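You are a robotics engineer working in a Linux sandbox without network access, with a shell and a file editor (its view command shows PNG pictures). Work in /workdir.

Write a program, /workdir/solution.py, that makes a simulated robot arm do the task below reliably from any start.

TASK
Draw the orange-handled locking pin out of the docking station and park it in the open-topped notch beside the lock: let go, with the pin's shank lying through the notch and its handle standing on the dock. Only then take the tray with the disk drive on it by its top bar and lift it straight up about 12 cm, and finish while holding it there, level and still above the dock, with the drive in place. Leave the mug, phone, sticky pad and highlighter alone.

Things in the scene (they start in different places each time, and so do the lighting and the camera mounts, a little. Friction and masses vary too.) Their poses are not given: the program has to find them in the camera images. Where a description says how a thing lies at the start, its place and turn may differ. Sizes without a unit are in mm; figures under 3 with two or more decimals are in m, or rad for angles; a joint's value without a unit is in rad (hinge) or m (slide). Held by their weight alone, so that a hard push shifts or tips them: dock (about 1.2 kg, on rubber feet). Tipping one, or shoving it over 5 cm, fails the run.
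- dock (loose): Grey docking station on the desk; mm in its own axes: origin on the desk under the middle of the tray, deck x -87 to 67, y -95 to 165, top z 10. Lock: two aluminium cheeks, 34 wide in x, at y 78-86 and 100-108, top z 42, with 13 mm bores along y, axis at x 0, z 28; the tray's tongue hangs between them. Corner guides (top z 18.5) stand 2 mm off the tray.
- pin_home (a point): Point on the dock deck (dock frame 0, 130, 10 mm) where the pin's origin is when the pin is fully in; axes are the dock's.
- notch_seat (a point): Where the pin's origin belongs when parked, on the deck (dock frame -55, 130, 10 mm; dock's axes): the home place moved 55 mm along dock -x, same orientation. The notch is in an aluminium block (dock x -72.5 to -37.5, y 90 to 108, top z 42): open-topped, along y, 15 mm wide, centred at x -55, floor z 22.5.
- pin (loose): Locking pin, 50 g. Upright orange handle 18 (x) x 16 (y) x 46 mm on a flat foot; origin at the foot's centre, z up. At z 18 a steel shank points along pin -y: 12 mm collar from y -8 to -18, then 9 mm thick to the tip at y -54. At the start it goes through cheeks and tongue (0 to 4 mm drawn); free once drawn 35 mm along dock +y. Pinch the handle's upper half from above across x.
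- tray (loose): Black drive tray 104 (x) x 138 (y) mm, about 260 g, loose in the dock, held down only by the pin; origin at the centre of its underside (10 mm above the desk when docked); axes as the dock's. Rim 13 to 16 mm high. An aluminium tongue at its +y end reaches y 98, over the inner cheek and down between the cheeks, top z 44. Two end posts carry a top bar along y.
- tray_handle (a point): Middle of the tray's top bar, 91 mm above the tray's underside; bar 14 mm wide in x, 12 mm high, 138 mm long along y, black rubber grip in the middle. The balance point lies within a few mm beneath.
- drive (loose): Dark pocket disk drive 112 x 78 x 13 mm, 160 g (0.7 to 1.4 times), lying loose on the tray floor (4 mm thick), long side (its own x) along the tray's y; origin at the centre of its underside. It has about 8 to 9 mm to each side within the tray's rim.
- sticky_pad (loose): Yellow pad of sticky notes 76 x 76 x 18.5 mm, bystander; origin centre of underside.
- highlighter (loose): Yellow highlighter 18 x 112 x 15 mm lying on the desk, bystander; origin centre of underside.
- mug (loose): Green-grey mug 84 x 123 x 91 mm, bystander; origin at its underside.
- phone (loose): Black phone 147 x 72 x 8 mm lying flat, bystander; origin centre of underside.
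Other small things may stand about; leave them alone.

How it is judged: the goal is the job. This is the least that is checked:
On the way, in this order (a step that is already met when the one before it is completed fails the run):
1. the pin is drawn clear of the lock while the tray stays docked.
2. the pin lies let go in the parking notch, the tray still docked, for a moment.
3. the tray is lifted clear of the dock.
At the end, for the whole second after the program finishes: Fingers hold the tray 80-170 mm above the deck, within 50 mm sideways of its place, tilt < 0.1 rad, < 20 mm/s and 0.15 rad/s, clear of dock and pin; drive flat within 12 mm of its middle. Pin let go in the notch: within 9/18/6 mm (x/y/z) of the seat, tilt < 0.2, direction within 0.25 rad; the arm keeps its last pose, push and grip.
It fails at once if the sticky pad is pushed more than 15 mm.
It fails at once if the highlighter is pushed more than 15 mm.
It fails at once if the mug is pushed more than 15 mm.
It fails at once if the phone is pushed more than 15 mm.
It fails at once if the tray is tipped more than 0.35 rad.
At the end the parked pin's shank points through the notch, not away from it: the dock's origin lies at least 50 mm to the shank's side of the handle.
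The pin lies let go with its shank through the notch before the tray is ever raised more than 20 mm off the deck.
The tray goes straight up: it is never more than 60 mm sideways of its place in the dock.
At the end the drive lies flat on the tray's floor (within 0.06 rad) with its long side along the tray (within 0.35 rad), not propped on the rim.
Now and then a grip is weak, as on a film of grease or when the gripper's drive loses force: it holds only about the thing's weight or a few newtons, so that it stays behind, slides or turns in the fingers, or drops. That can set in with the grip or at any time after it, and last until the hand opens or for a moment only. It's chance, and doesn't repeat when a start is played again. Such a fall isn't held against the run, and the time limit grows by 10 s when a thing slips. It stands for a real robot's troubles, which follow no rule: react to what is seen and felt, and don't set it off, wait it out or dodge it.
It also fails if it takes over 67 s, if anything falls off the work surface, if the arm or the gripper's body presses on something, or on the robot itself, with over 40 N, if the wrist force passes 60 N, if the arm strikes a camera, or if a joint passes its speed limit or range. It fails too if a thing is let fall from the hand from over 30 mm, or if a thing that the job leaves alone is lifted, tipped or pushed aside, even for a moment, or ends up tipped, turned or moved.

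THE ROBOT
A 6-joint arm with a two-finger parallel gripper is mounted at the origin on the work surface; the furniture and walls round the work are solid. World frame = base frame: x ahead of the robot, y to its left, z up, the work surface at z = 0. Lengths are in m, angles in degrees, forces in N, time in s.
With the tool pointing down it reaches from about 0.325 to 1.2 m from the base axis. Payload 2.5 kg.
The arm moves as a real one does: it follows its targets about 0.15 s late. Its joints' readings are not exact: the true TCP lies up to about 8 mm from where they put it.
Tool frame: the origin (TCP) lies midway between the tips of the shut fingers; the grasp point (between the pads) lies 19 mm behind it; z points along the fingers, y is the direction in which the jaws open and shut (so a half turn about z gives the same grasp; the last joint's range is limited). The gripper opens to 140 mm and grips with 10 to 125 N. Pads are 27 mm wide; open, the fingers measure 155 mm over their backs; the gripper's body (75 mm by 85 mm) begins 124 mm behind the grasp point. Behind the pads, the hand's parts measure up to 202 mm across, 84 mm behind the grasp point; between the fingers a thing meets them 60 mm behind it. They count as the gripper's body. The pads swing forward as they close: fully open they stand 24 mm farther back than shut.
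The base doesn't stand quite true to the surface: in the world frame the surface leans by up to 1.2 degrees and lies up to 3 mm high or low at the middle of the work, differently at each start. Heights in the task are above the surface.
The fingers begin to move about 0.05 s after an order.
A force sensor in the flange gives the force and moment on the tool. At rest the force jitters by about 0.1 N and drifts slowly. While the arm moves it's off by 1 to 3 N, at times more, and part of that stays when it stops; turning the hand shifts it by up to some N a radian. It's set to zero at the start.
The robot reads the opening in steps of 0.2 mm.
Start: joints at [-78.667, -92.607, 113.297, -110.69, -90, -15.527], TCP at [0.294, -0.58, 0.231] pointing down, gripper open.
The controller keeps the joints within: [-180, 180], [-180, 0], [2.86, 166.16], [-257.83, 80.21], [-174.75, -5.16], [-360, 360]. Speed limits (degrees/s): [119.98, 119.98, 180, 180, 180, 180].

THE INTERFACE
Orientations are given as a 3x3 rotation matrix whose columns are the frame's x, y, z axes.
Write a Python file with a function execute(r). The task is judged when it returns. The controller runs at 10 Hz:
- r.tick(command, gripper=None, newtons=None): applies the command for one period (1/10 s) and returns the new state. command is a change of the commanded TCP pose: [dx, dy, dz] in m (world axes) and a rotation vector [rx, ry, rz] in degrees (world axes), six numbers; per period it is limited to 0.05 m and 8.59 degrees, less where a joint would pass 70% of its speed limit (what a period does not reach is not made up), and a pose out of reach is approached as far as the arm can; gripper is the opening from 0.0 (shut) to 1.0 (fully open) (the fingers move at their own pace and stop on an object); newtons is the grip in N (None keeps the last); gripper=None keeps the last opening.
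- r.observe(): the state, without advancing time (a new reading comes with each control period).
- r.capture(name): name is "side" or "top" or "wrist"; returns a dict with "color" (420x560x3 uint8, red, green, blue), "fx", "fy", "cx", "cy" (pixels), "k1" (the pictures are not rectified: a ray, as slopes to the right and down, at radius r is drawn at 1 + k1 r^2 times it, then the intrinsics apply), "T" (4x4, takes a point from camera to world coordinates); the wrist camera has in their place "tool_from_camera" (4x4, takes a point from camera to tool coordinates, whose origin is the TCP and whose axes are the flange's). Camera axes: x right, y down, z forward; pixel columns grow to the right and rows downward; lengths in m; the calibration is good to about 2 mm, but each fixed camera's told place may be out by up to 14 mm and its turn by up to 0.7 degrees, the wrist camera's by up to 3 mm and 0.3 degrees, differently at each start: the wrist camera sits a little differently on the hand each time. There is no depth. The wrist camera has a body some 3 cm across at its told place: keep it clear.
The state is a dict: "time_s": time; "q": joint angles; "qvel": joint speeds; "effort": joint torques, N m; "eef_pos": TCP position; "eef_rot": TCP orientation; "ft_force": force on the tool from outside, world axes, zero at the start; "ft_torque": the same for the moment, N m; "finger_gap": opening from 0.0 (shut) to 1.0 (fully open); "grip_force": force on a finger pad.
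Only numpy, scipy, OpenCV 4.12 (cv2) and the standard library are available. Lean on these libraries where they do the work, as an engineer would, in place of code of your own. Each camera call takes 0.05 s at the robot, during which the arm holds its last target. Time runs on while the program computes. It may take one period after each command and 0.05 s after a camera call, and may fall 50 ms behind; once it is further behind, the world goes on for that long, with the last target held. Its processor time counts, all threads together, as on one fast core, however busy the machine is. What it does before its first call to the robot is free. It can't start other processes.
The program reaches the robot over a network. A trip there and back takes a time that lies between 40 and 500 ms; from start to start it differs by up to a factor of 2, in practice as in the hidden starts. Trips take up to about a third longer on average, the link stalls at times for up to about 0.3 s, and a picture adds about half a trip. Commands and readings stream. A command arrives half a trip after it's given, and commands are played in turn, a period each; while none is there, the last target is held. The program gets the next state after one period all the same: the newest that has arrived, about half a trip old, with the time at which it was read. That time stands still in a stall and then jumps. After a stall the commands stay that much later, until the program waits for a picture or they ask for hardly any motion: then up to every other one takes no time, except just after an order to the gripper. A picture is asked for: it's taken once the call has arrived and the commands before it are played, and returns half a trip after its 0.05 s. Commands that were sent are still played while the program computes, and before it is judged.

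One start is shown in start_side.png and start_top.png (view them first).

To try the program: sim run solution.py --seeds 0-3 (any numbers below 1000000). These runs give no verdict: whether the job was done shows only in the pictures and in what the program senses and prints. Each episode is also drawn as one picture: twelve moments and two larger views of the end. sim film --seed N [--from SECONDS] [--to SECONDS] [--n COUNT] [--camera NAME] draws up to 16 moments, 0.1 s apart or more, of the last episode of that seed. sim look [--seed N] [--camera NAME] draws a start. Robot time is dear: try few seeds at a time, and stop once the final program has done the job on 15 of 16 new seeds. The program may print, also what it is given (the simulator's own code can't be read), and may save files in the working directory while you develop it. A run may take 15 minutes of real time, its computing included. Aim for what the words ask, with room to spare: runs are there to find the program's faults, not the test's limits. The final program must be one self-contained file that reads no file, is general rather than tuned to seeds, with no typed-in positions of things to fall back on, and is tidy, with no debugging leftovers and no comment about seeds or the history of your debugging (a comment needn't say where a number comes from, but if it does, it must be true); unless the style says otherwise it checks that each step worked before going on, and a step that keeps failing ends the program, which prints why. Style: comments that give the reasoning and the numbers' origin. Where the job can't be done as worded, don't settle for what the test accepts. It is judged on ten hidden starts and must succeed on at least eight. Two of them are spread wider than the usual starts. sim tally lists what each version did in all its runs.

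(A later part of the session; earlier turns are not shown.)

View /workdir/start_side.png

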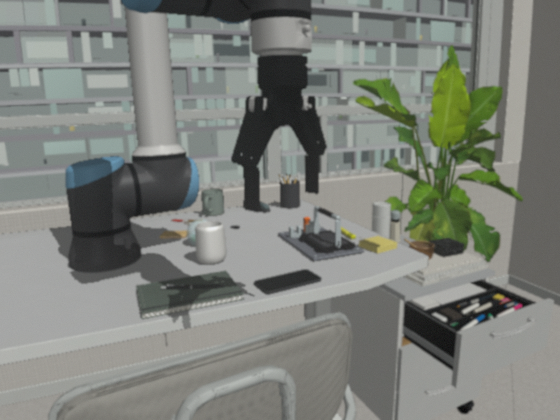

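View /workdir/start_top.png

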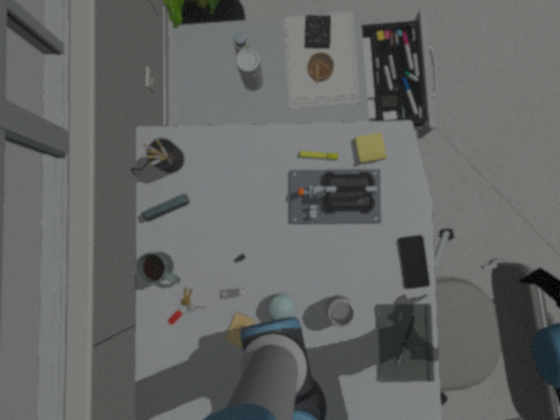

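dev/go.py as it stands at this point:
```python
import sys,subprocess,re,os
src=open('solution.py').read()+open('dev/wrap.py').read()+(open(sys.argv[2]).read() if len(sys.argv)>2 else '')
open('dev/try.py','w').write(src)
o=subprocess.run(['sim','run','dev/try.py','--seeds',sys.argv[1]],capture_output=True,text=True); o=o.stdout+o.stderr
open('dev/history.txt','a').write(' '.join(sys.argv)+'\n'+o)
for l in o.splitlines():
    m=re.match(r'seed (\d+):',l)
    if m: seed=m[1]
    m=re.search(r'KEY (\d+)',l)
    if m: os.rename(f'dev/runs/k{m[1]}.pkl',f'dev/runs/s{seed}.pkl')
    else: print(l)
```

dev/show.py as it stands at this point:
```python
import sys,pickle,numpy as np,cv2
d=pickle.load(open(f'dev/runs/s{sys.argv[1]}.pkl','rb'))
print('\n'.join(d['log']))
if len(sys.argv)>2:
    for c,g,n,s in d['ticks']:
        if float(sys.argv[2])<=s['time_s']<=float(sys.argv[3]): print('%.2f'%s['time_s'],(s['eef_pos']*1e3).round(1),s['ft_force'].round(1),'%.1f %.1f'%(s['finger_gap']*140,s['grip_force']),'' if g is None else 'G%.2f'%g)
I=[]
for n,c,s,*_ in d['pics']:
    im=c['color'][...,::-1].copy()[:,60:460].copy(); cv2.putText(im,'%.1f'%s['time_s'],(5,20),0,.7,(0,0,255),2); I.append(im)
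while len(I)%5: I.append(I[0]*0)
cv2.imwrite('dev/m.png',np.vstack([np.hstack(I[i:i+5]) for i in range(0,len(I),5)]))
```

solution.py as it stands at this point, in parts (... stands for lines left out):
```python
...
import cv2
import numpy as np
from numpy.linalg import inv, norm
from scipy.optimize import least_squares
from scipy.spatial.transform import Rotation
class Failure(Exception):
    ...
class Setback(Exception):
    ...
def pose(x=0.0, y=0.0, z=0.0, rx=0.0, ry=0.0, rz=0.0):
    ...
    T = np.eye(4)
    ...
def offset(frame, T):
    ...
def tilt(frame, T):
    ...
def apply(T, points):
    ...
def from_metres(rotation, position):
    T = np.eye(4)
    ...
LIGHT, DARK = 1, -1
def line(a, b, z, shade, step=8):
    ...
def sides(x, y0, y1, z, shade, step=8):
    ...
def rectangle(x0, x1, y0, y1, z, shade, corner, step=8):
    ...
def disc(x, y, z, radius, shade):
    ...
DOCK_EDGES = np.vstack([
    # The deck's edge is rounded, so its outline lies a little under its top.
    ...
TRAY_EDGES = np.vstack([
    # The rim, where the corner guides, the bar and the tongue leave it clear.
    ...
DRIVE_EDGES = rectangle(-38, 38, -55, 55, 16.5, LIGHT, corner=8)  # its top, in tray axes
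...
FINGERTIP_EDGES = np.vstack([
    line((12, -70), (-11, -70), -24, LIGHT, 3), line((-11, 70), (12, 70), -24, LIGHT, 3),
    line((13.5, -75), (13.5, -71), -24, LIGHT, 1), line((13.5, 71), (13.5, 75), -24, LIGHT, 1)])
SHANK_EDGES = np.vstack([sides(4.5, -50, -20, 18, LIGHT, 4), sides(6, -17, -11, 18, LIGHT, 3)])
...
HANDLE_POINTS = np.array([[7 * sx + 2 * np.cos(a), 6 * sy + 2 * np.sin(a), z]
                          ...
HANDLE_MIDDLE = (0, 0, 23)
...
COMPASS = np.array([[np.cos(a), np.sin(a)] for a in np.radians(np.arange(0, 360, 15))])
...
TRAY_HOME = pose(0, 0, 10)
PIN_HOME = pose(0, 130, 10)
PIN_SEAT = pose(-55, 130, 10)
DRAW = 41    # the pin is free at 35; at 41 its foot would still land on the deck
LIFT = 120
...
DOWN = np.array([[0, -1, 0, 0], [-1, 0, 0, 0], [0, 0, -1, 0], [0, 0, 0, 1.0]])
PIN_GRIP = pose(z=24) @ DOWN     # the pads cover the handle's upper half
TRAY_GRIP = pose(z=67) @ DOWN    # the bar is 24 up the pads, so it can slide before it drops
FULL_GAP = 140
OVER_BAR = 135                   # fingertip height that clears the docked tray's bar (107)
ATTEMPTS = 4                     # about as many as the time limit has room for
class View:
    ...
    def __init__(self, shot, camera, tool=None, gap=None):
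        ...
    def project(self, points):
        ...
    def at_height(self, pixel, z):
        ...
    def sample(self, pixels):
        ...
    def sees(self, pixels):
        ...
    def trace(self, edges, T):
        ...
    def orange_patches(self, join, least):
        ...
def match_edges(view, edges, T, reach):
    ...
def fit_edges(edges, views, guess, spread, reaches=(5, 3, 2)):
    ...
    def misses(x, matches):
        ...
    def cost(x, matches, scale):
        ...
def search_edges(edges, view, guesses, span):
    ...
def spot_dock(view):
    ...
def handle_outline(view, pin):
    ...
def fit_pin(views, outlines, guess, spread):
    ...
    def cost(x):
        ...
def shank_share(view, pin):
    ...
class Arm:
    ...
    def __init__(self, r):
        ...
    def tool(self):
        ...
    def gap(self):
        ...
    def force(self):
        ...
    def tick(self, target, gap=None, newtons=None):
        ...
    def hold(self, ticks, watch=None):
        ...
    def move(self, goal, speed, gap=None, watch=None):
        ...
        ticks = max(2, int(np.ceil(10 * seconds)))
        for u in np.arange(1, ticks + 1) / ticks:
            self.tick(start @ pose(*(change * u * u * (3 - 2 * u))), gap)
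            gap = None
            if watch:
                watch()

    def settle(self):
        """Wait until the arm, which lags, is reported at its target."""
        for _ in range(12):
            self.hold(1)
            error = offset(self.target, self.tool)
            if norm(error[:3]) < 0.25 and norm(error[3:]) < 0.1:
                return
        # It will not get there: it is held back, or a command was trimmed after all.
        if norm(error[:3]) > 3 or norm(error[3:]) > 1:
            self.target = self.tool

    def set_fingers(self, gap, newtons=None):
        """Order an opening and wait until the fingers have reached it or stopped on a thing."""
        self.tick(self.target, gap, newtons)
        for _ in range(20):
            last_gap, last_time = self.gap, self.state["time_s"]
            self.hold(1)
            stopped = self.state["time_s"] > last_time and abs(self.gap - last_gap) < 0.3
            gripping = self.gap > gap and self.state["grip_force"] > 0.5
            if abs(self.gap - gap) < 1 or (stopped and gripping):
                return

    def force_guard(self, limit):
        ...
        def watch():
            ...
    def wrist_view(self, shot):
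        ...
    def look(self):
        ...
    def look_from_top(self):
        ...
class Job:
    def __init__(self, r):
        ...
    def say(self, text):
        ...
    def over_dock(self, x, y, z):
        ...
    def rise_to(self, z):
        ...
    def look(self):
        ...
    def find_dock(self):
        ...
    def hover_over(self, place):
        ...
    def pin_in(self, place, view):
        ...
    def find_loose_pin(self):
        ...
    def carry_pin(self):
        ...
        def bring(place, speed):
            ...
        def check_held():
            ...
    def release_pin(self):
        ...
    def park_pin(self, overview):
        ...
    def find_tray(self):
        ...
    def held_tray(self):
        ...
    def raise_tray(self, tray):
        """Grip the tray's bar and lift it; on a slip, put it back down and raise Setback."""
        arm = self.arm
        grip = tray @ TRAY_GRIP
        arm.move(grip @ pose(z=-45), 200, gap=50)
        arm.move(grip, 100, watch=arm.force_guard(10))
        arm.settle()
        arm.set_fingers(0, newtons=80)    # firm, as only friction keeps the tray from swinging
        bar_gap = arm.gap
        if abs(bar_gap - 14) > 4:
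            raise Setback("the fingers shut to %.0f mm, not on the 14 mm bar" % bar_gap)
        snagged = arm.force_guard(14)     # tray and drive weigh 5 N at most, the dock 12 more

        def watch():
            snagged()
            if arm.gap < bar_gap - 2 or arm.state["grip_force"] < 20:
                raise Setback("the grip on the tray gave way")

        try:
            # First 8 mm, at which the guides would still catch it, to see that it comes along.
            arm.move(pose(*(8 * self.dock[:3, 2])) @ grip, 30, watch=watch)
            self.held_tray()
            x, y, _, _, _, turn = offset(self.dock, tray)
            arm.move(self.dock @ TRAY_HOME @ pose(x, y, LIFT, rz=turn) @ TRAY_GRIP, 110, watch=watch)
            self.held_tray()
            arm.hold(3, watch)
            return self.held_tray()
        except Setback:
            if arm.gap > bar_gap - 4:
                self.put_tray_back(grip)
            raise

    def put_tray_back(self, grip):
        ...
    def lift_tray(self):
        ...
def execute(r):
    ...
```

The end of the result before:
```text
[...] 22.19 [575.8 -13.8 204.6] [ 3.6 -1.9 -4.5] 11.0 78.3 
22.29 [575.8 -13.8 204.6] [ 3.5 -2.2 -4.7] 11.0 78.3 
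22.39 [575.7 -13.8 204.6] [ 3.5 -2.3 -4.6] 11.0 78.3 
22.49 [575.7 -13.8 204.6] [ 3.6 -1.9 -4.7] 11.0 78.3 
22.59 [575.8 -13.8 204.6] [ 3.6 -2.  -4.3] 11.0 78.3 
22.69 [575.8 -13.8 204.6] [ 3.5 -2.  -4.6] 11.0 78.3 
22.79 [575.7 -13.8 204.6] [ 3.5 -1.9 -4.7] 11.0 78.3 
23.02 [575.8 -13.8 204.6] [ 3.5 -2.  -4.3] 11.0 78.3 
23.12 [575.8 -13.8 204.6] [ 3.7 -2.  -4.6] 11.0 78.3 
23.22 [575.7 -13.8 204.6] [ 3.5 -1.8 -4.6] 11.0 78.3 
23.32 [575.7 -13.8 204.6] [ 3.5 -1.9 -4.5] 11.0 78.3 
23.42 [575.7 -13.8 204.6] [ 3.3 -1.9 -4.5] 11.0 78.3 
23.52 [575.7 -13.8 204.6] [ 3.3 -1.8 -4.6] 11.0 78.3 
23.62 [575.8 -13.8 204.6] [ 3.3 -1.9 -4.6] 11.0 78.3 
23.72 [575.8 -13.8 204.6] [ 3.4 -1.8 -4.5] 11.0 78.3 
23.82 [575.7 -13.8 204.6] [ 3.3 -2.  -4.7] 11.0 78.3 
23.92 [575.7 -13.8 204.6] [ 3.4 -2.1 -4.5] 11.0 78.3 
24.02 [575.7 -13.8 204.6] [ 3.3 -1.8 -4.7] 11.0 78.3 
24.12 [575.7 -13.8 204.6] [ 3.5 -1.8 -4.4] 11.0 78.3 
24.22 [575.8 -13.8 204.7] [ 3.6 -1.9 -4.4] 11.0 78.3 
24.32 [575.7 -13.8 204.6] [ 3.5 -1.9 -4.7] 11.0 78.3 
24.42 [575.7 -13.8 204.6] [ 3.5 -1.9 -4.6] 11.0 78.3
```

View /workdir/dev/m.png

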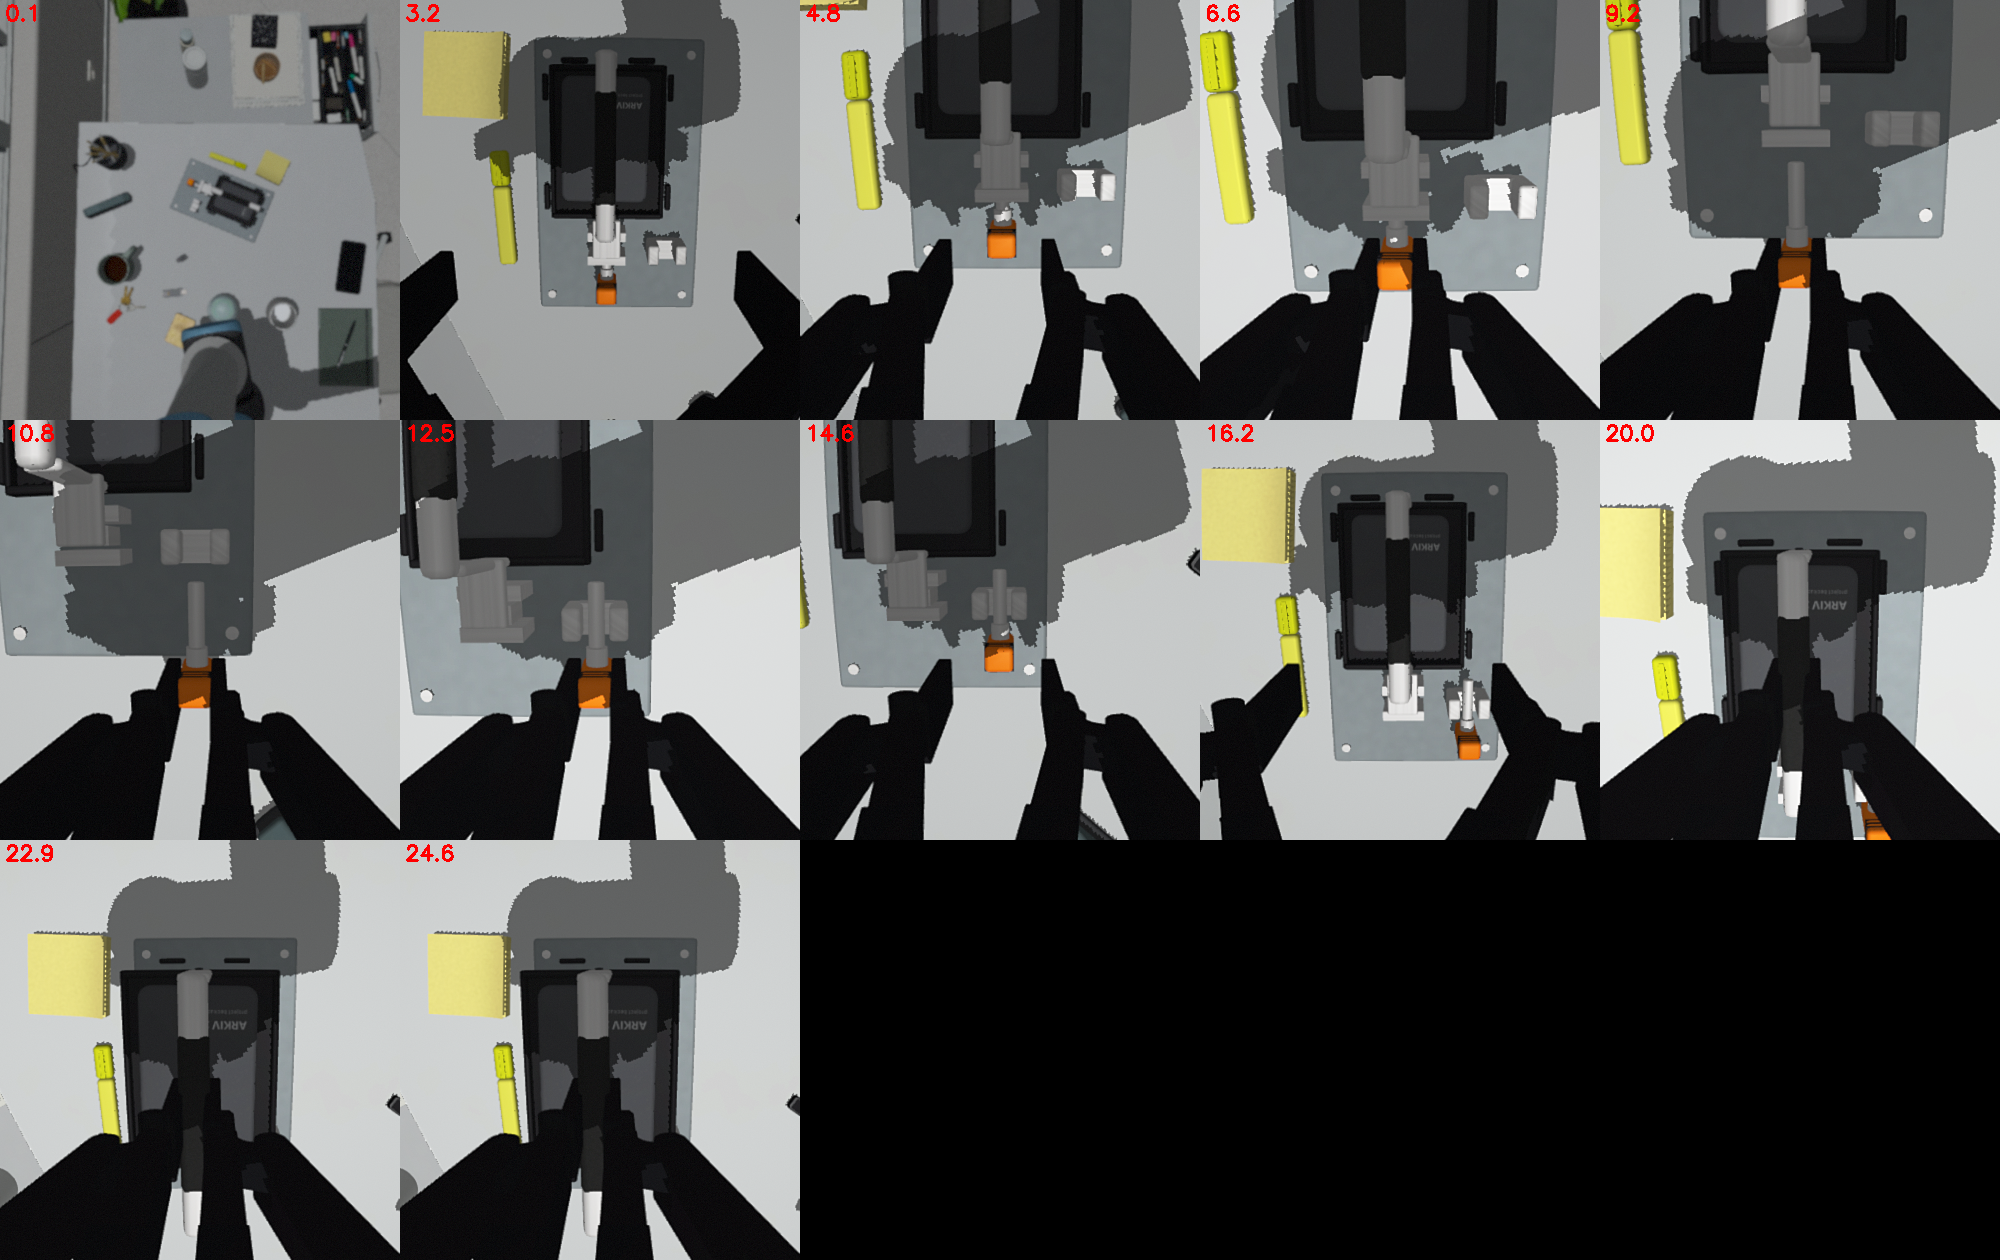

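```bash
cd /workdir; python3 - <<'E'
s=open('solution.py').read()
a=s.index('    def settle(self)'); b=s.index('    def set_fingers')
s=s[:a]+'''    def settle(self):
        """Wait until the arm, which lags, is reported at rest at its target."""
        for _ in range(15):
            last, last_time = self.tool, self.state["time_s"]
            self.hold(1)
            step = offset(last, self.tool)
            still = (self.state["time_s"] > last_time + 0.05    # a stalled link repeats itself
                     and norm(step[:3]) < 0.4 and norm(step[3:]) < 0.1)
            # The arm gives about 0.1 mm per newton (measured), so it may stop a little short.
            if still and norm(offset(self.target, self.tool)[:3]) < 1.2:
                return
        if still:    # it is held back, or a command was trimmed after all
            self.target = self.tool

'''+s[b:]
s=s.replace("if abs(bar_gap - 14) > 4:","if not 8 < bar_gap < 18:          # the opening reads 3 short at this force (measured)")
open('solution.py','w').write(s)
E
python3 dev/go.py 2-7; for i in 2 3 4 5 6 7; do echo == $i; python3 dev/show.py $i; done
```

```text
seed 2: ran (22.57 s, 0.05 s of it while the program computed)
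  peaks (forces smoothed over 0.04 s; joint_speed as a share of its limit): {'wrist_N': 8.59, 'joint_speed': 0.38}
  printed:
     13.8 s: the pin is parked
     21.3 s: holding the tray 116 mm above the deck, 0.4 degrees from level
seed 3: ran (22.67 s, 0.09 s of it while the program computed)
  peaks (forces smoothed over 0.04 s; joint_speed as a share of its limit): {'wrist_N': 5.68, 'joint_speed': 0.35}
  printed:
     14.1 s: the pin is parked
     21.4 s: holding the tray 117 mm above the deck, 1.0 degrees from level
seed 4: ran (22.57 s, 0.21 s of it while the program computed)
  peaks (forces smoothed over 0.04 s; joint_speed as a share of its limit): {'wrist_N': 7.53, 'joint_speed': 0.38}
  printed:
     14.2 s: the pin is parked
     21.2 s: holding the tray 117 mm above the deck, 0.9 degrees from level
seed 5: ran (22.78 s, 0.14 s of it while the program computed)
  peaks (forces smoothed over 0.04 s; joint_speed as a share of its limit): {'wrist_N': 6.77, 'joint_speed': 0.35}
  printed:
     14.1 s: the pin is parked
     21.5 s: holding the tray 117 mm above the deck, 0.9 degrees from level
seed 6: ran (27.87 s)
  peaks (forces smoothed over 0.04 s; joint_speed as a share of its limit): {'wrist_N': 8.41, 'joint_speed': 0.34}
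  printed:
     14.2 s: the pin is parked
     19.3 s: the tray slipped in the fingers
     26.6 s: holding the tray 116 mm above the deck, 0.3 degrees from level
seed 7: ran (22.66 s)
  peaks (forces smoothed over 0.04 s; joint_speed as a share of its limit): {'wrist_N': 7.26, 'joint_speed': 0.38}
  printed:
     14.3 s: the pin is parked
     21.3 s: holding the tray 116 mm above the deck, 0.3 degrees from level
seed 2 drawn, picture: /workdir/pics/film_14_2.png
seed 3 drawn, picture: /workdir/pics/film_14_3.png
seed 4 drawn, picture: /workdir/pics/film_14_4.png
seed 5 drawn, picture: /workdir/pics/film_14_5.png
seed 6 drawn, picture: /workdir/pics/film_14_6.png
seed 7 drawn, picture: /workdir/pics/film_14_7.png
6 run
== 2
3.0 fing d[-2.49  1.78 -1.08 -0.   -0.    0.27] q1.00 in dock [  -1.83   47.44  196.1   126.99 -127.57    0.01]
3.0 dock d[ 0.51 -1.11  4.02  0.31 -0.17  0.39] q0.96 in dock [552.97 -79.43   4.02   0.28  -0.22 -19.11]
4.6 dock d[ 0.03  0.08  0.22 -0.05  0.07 -0.01] q0.89 in dock [553.03 -79.37   4.24   0.24  -0.14 -19.12]
4.6 pin [ -0.09 134.88  10.1    3.47  -0.26  -0.1 ] miss 0.37
6.5 dock d[ 0.22  0.55 -0.03 -0.    0.    0.12] q0.80 in dock [553.42 -78.93   4.21   0.24  -0.14 -19.  ]
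6.5 outline change 30.8 33.8
8.2 dock d[-0.3   0.92 -0.    0.    0.   -0.1 ] q0.84 in dock [553.43 -77.96   4.21   0.24  -0.14 -19.1 ]
8.2 outline change 0.9 1.0
9.7 dock d[-0.62 -0.36  0.03  0.   -0.   -0.17] q0.81 in dock [552.73 -78.1    4.24   0.25  -0.15 -19.27]
9.7 outline change 0.7 1.0
11.4 dock d[ 0.24 -0.71  0.    0.   -0.    0.09] q0.86 in dock [552.72 -78.85   4.24   0.25  -0.15 -19.18]
11.4 outline change 0.5 1.0
13.8 dock d[-0.04  0.15  0.01  0.   -0.   -0.07] q0.89 in dock [552.74 -78.69   4.25   0.25  -0.15 -19.25]
13.8 pin [-55.1  129.72   9.91   3.02  -0.31  -0.09] miss 0.41
15.5 dock d[ 0.62 -0.81 -0.02 -0.   -0.    0.11] q0.97 in dock [553.06 -79.66   4.22   0.25  -0.15 -19.14]
15.5 tray d[ 0.06  0.24 -0.04  0.01  0.   -0.27] q0.86 in dock [ 0.06  0.24  9.96  0.01  0.   -0.27]
18.5 tray d[ 0.21  0.33 -3.45 -0.41 -0.03  0.15] q0.89 in dock [ -0.13   0.56 105.15  -0.41   0.02  -0.12]
20.7 tray d[ 0.25  0.35 -3.51 -0.39 -0.01  0.13] q0.89 in dock [ -0.1    0.62 217.    -0.39   0.04  -0.15]
21.3 tray d[ 0.24  0.35 -3.52 -0.4  -0.02  0.13] q0.89 in dock [ -0.07   0.61 217.05  -0.39   0.04  -0.14]
21.3 drive d[-0.22  0.11  0.01 -0.    0.   -0.23] q0.86 in dock [ -0.35   0.09 126.05  -0.4    0.04  -0.36]
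== 3
2.9 fing d[-0.19  1.08 -3.02 -0.   -0.    0.11] q1.00 in dock [  -1.08   45.16  198.09 -127.16  127.4    -0.  ]
2.9 dock d[ 0.51 -0.3   1.45 -0.42 -1.23  0.37] q0.98 in dock [487.3  -56.57   1.45  -0.38  -1.24   3.37]
4.5 dock d[-0.01  0.15  0.45 -0.19 -0.23 -0.02] q0.96 in dock [487.28 -56.41   1.9   -0.56  -1.47   3.35]
4.5 pin [ -0.02 132.12  10.01   2.82  -0.14  -0.13] miss 0.27
6.5 dock d[-0.1   0.21 -0.03 -0.   -0.    0.07] q0.90 in dock [487.17 -56.21   1.86  -0.56  -1.47   3.42]
6.5 outline change 33.7 36.7
8.3 dock d[ 0.08  0.9   0.01  0.   -0.   -0.07] q0.93 in dock [487.19 -55.31   1.86  -0.56  -1.47   3.36]
8.3 outline change 0.0 1.0
9.9 dock d[-0.75 -0.47  0.04  0.   -0.   -0.19] q0.85 in dock [486.46 -55.83   1.89  -0.55  -1.47   3.16]
9.9 outline change 0.3 0.7
11.7 dock d[ 0.1  -0.7   0.01  0.    0.    0.08] q0.98 in dock [486.6  -56.52   1.91  -0.55  -1.47   3.24]
11.7 outline change 0.5 1.0
14.1 dock d[-0.07  0.14  0.02  0.   -0.   -0.07] q0.96 in dock [486.53 -56.38   1.93  -0.55  -1.47   3.17]
14.1 pin [-55.17 130.24   9.95   2.67  -0.12  -0.12] miss 0.24
15.8 dock d[ 0.67 -0.25 -0.03 -0.   -0.    0.12] q0.97 in dock [487.21 -56.6    1.92  -0.55  -1.47   3.29]
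15.8 tray d[ 0.13 -0.09 -0.01  0.04  0.04 -0.09] q0.78 in dock [ 0.13 -0.09  9.99  0.04  0.04 -0.09]
15.8 tray d[-0.05  2.32 -5.15  0.67  0.32 -0.12] q0.84 in dock [-0.07  0.14  8.82  0.67  0.32 -0.12]
18.7 tray d[ 0.21  0.86 -2.4  -1.08 -0.17 -0.01] q0.95 in dock [  0.25   0.16 105.06  -0.39   0.19  -0.13]
20.8 tray d[ 0.24  0.89 -2.51 -1.01 -0.11  0.03] q0.95 in dock [ -0.2    1.22 218.02  -0.98  -0.06  -0.08]
21.4 tray d[ 0.24  0.89 -2.51 -1.01 -0.12  0.03] q0.92 in dock [ -0.19   1.2  218.04  -0.98  -0.06  -0.09]
21.4 drive d[-0.47  0.09  0.02 -0.01 -0.    1.04] q0.67 in dock [ -0.56  -0.27 127.07  -0.99  -0.06   0.96]
== 4
3.3 fing d[ 0.31  1.13  0.76  0.   -0.   -0.12] q1.00 in dock [  -1.14   44.66  194.27  127.41 -127.15    0.  ]
3.3 dock d[ 0.26 -3.43  8.2  -0.8   0.06 -0.26] q0.99 in dock [602.8  -14.38   8.2   -0.78   0.19 -19.76]
5.1 dock d[-0.24  0.23  0.47 -0.37  0.51  0.1 ] q0.93 in dock [602.65 -14.08   8.67  -1.06   0.77 -19.67]
5.1 pin [ -0.69 134.    10.06   3.79  -0.3   -0.9 ] miss 0.48
7.0 dock d[-0.21  0.13 -0.02 -0.   -0.    0.2 ] q0.86 in dock [602.5  -13.89   8.64  -1.06   0.77 -19.47]
7.0 outline change 30.1 34.5
8.8 dock d[-0.56  0.88  0.01  0.   -0.   -0.2 ] q0.88 in dock [602.26 -12.88   8.64  -1.06   0.76 -19.67]
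8.8 outline change 1.0 1.9
10.3 dock d[-0.79 -0.44  0.03  0.   -0.   -0.22] q0.78 in dock [601.37 -13.02   8.69  -1.06   0.76 -19.89]
10.3 outline change 1.0 1.9
12.1 dock d[ 0.57 -0.66  0.01  0.   -0.    0.21] q0.96 in dock [601.69 -13.84   8.7   -1.05   0.76 -19.68]
12.1 outline change 0.5 0.7
14.2 dock d[-0.05  0.22  0.02  0.   -0.   -0.21] q0.94 in dock [601.72 -13.61   8.72  -1.05   0.76 -19.89]
14.2 pin [-55.52 131.     9.96   3.82  -0.26  -0.23] miss 0.41
15.9 dock d[ 1.4  -0.27 -0.02  0.   -0.    0.18] q0.97 in dock [602.94 -14.34   8.69  -1.05   0.76 -19.71]
15.9 tray d[-0.21 -0.06 -0.02  0.04 -0.02 -0.43] q0.78 in dock [-0.21 -0.06  9.98  0.04 -0.02 -0.43]
15.9 tray d[ 0.01 -0.6  -5.33  0.72 -0.21 -0.38] q0.83 in dock [ 0.02  0.13  8.68  0.72 -0.21 -0.38]
18.7 tray d[ 0.24  0.79 -2.63 -0.93 -0.15 -0.11] q0.95 in dock [ -0.44  -0.23 104.64  -0.22  -0.3   -0.49]
20.7 tray d[ 0.1   0.81 -2.68 -0.87 -0.2   0.04] q0.95 in dock [ -0.24   0.92 217.83  -0.88  -0.15  -0.34]
21.2 tray d[ 0.11  0.81 -2.67 -0.87 -0.2   0.04] q0.95 in dock [ -0.25   0.89 217.85  -0.88  -0.14  -0.34]
21.2 drive d[-1.13  0.85  0.02 -0.01 -0.   -0.04] q0.67 in dock [ -1.16   0.35 126.86  -0.89  -0.14  -0.39]
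== 5
3.2 fing d[ 1.84  1.93 -0.41 -0.   -0.    0.25] q1.00 in dock [  -1.98   43.11  195.37  126.99 -127.56   -0.01]
3.2 dock d[-0.58 -1.11  3.91  0.39 -0.06 -0.25] q0.99 in dock [529.53 -38.18   3.91   0.39  -0.09 -10.25]
4.9 dock d[-0.03  0.07  0.14 -0.02 -0.01  0.  ] q0.90 in dock [529.51 -38.11   4.05   0.36  -0.1  -10.25]
4.9 pin [ -0.22 136.65  10.16   3.47  -0.15  -0.35] miss 0.37
6.8 dock d[ 0.03  0.97 -0.03 -0.    0.    0.09] q0.92 in dock [529.71 -37.16   4.03   0.36  -0.1  -10.16]
6.8 outline change 26.8 29.6
8.5 dock d[-0.25  0.62  0.01  0.   -0.   -0.09] q0.93 in dock [529.58 -36.5    4.04   0.37  -0.1  -10.25]
8.5 outline change 0.3 0.7
10.1 dock d[-0.55 -0.26  0.04  0.   -0.   -0.15] q0.96 in dock [528.99 -36.66   4.08   0.37  -0.1  -10.41]
10.1 outline change 0.5 0.7
11.8 dock d[ 0.35 -0.66  0.01  0.   -0.    0.17] q0.94 in dock [529.22 -37.37   4.09   0.37  -0.1  -10.23]
11.8 outline change 0.5 1.0
14.1 dock d[-0.08  0.02  0.02  0.   -0.   -0.15] q1.00 in dock [529.14 -37.34   4.1    0.37  -0.1  -10.38]
14.1 pin [-55.24 130.09   9.92   3.22  -0.19   0.16] miss 0.48
15.9 dock d[ 0.62 -0.78 -0.03 -0.   -0.    0.1 ] q0.97 in dock [529.61 -38.22   4.07   0.37  -0.1  -10.28]
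15.9 tray d[ 0.1   0.34 -0.04  0.01  0.02 -0.09] q0.80 in dock [ 0.1   0.34  9.96  0.01  0.02 -0.09]
15.9 tray d[ 0.05  1.94 -5.16  0.45  0.14 -0.1 ] q0.84 in dock [ 0.04  0.48  8.85  0.45  0.14 -0.1 ]
18.8 tray d[-0.2   0.85 -2.29 -0.83 -0.35  0.09] q0.81 in dock [ -0.29   0.7  105.22  -0.37  -0.17  -0.  ]
20.9 tray d[-0.19  0.86 -2.31 -0.83 -0.31  0.12] q0.81 in dock [ -0.48   1.42 218.27  -0.81  -0.26   0.02]
21.5 tray d[-0.2   0.86 -2.29 -0.83 -0.31  0.11] q0.81 in dock [ -0.51   1.4  218.32  -0.82  -0.27   0.01]
21.5 drive d[ 7.37  2.35  0.01  0.   -0.    0.64] q0.60 in dock [  7.28   2.45 127.34  -0.82  -0.26   0.66]
== 6
2.7 fing d[-0.61  1.98 -3.87  0.   -0.   -0.04] q1.00 in dock [  -1.97   45.62  198.82 -127.33  127.22    0.  ]
2.7 dock d[-1.32 -0.53  7.42 -0.45  0.47 -0.8 ] q0.99 in dock [ 538.05 -137.81    7.42   -0.43    0.49   -6.3 ]
4.4 dock d[-0.06  0.19  0.54 -0.19  0.05  0.02] q0.97 in dock [ 538.02 -137.61    7.95   -0.61    0.55   -6.28]
4.4 pin [ -0.26 132.06   9.99   3.51  -0.22  -0.2 ] miss 0.37
6.3 dock d[ 0.03  0.05 -0.03 -0.    0.    0.15] q0.86 in dock [ 538.06 -137.56    7.92   -0.61    0.56   -6.13]
6.3 outline change 35.0 38.1
8.2 dock d[-0.18  1.    0.    0.   -0.   -0.1 ] q0.90 in dock [ 537.99 -136.54    7.91   -0.61    0.55   -6.23]
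8.2 outline change 0.5 1.0
9.8 dock d[-0.81 -0.8   0.04  0.   -0.   -0.26] q0.85 in dock [ 537.09 -137.25    7.97   -0.61    0.55   -6.49]
9.8 outline change 0.5 1.0
11.5 dock d[ 0.16 -0.62  0.02  0.   -0.    0.14] q0.92 in dock [ 537.18 -137.89    7.99   -0.61    0.55   -6.35]
11.5 outline change 0.0 0.0
14.2 dock d[-0.    0.14  0.03  0.   -0.   -0.1 ] q0.99 in dock [ 537.2  -137.75    8.02   -0.6     0.55   -6.45]
14.2 pin [-55.05 130.63   9.94   3.51  -0.17   0.08] miss 0.42
15.9 dock d[ 0.95 -0.13 -0.03 -0.   -0.    0.14] q0.97 in dock [ 538.12 -137.99    7.98   -0.6     0.55   -6.32]
15.9 tray d[ 0.12  0.11 -0.04 -0.    0.03 -0.17] q0.81 in dock [ 0.12  0.11  9.96 -0.    0.03 -0.17]
18.9 tray d[ -0.14   0.18 -11.4   -0.28  -0.25   0.1 ] q0.79 in dock [-0.15  0.41 97.33 -0.27 -0.2  -0.07]
21.1 dock d[ 0.04  0.19 -0.03 -0.   -0.    0.01] q0.97 in dock [ 538.18 -137.8     7.95   -0.61    0.55   -6.31]
21.1 tray d[ 0.32  0.28 -0.06  0.02  0.03 -0.23] q0.81 in dock [ 0.32  0.28  9.94  0.02  0.03 -0.23]
23.9 tray d[-0.15 -0.11 -3.75 -0.31 -0.21  0.09] q0.84 in dock [ -0.07   0.34 104.8   -0.28  -0.14  -0.13]
26.0 tray d[-0.08 -0.09 -3.8  -0.26 -0.17  0.09] q0.84 in dock [ -0.03   0.39 216.75  -0.23  -0.13  -0.14]
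26.6 tray d[-0.09 -0.08 -3.8  -0.26 -0.18  0.09] q0.84 in dock [ -0.05   0.33 216.73  -0.24  -0.14  -0.14]
26.6 drive d[-3.45  2.14  0.02 -0.01 -0.    0.52] q0.90 in dock [ -3.28   2.1  125.73  -0.24  -0.14   0.38]
== 7
3.1 fing d[-0.64  0.45 -2.38  0.   -0.   -0.06] q1.00 in dock [  -0.44   45.63  197.41 -127.34  127.22    0.  ]
3.1 dock d[ 0.46 -0.64  6.35  0.19 -0.85  0.19] q0.97 in dock [496.64   3.7    6.35   0.3   -0.82  14.69]
4.6 dock d[ 0.18  0.09  0.14 -0.08 -0.03 -0.05] q0.95 in dock [496.79   3.82   6.49   0.23  -0.86  14.64]
4.6 pin [ -0.1  133.87  10.07   2.68  -0.21  -0.24] miss 0.31
6.5 dock d[ 0.38  0.03 -0.03 -0.    0.    0.16] q0.90 in dock [497.15   3.94   6.47   0.23  -0.86  14.8 ]
6.5 outline change 30.8 33.5
8.3 dock d[-0.14  0.75 -0.    0.   -0.   -0.14] q0.93 in dock [496.83   4.63   6.47   0.23  -0.86  14.66]
8.3 outline change 0.0 0.3
9.9 dock d[-0.72 -0.65  0.04  0.   -0.   -0.16] q0.90 in dock [496.29   3.82   6.49   0.23  -0.86  14.5 ]
9.9 outline change 0.5 1.0
11.9 dock d[ 0.1  -0.51 -0.    0.    0.    0.11] q0.98 in dock [496.52   3.35   6.49   0.23  -0.86  14.61]
11.9 outline change 0.0 1.0
14.3 dock d[-0.24  0.27  0.01  0.   -0.   -0.09] q0.96 in dock [496.22   3.55   6.5    0.23  -0.86  14.53]
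14.3 pin [-55.12 130.25   9.94   2.79  -0.21  -0.2 ] miss 0.30
16.1 dock d[ 0.44 -0.13 -0.02 -0.   -0.    0.12] q0.97 in dock [496.68   3.54   6.48   0.23  -0.86  14.65]
16.1 tray d[ 0.1   0.07 -0.03  0.01  0.02 -0.13] q0.81 in dock [ 0.1   0.07  9.97  0.01  0.02 -0.13]
18.8 tray d[-0.12  0.05 -3.45 -0.35 -0.18  0.11] q0.81 in dock [ -0.22   0.34 105.22  -0.32  -0.13  -0.02]
20.8 tray d[-0.12  0.08 -3.57 -0.32 -0.18  0.09] q0.84 in dock [ -0.28   0.35 217.01  -0.29  -0.15  -0.04]
21.3 tray d[-0.13  0.07 -3.56 -0.32 -0.18  0.1 ] q0.81 in dock [ -0.28   0.36 217.04  -0.29  -0.15  -0.03]
21.3 drive d[ 0.3  -0.76  0.02 -0.01 -0.   -0.48] q0.86 in dock [  0.25  -0.87 126.06  -0.3   -0.15  -0.51]
```

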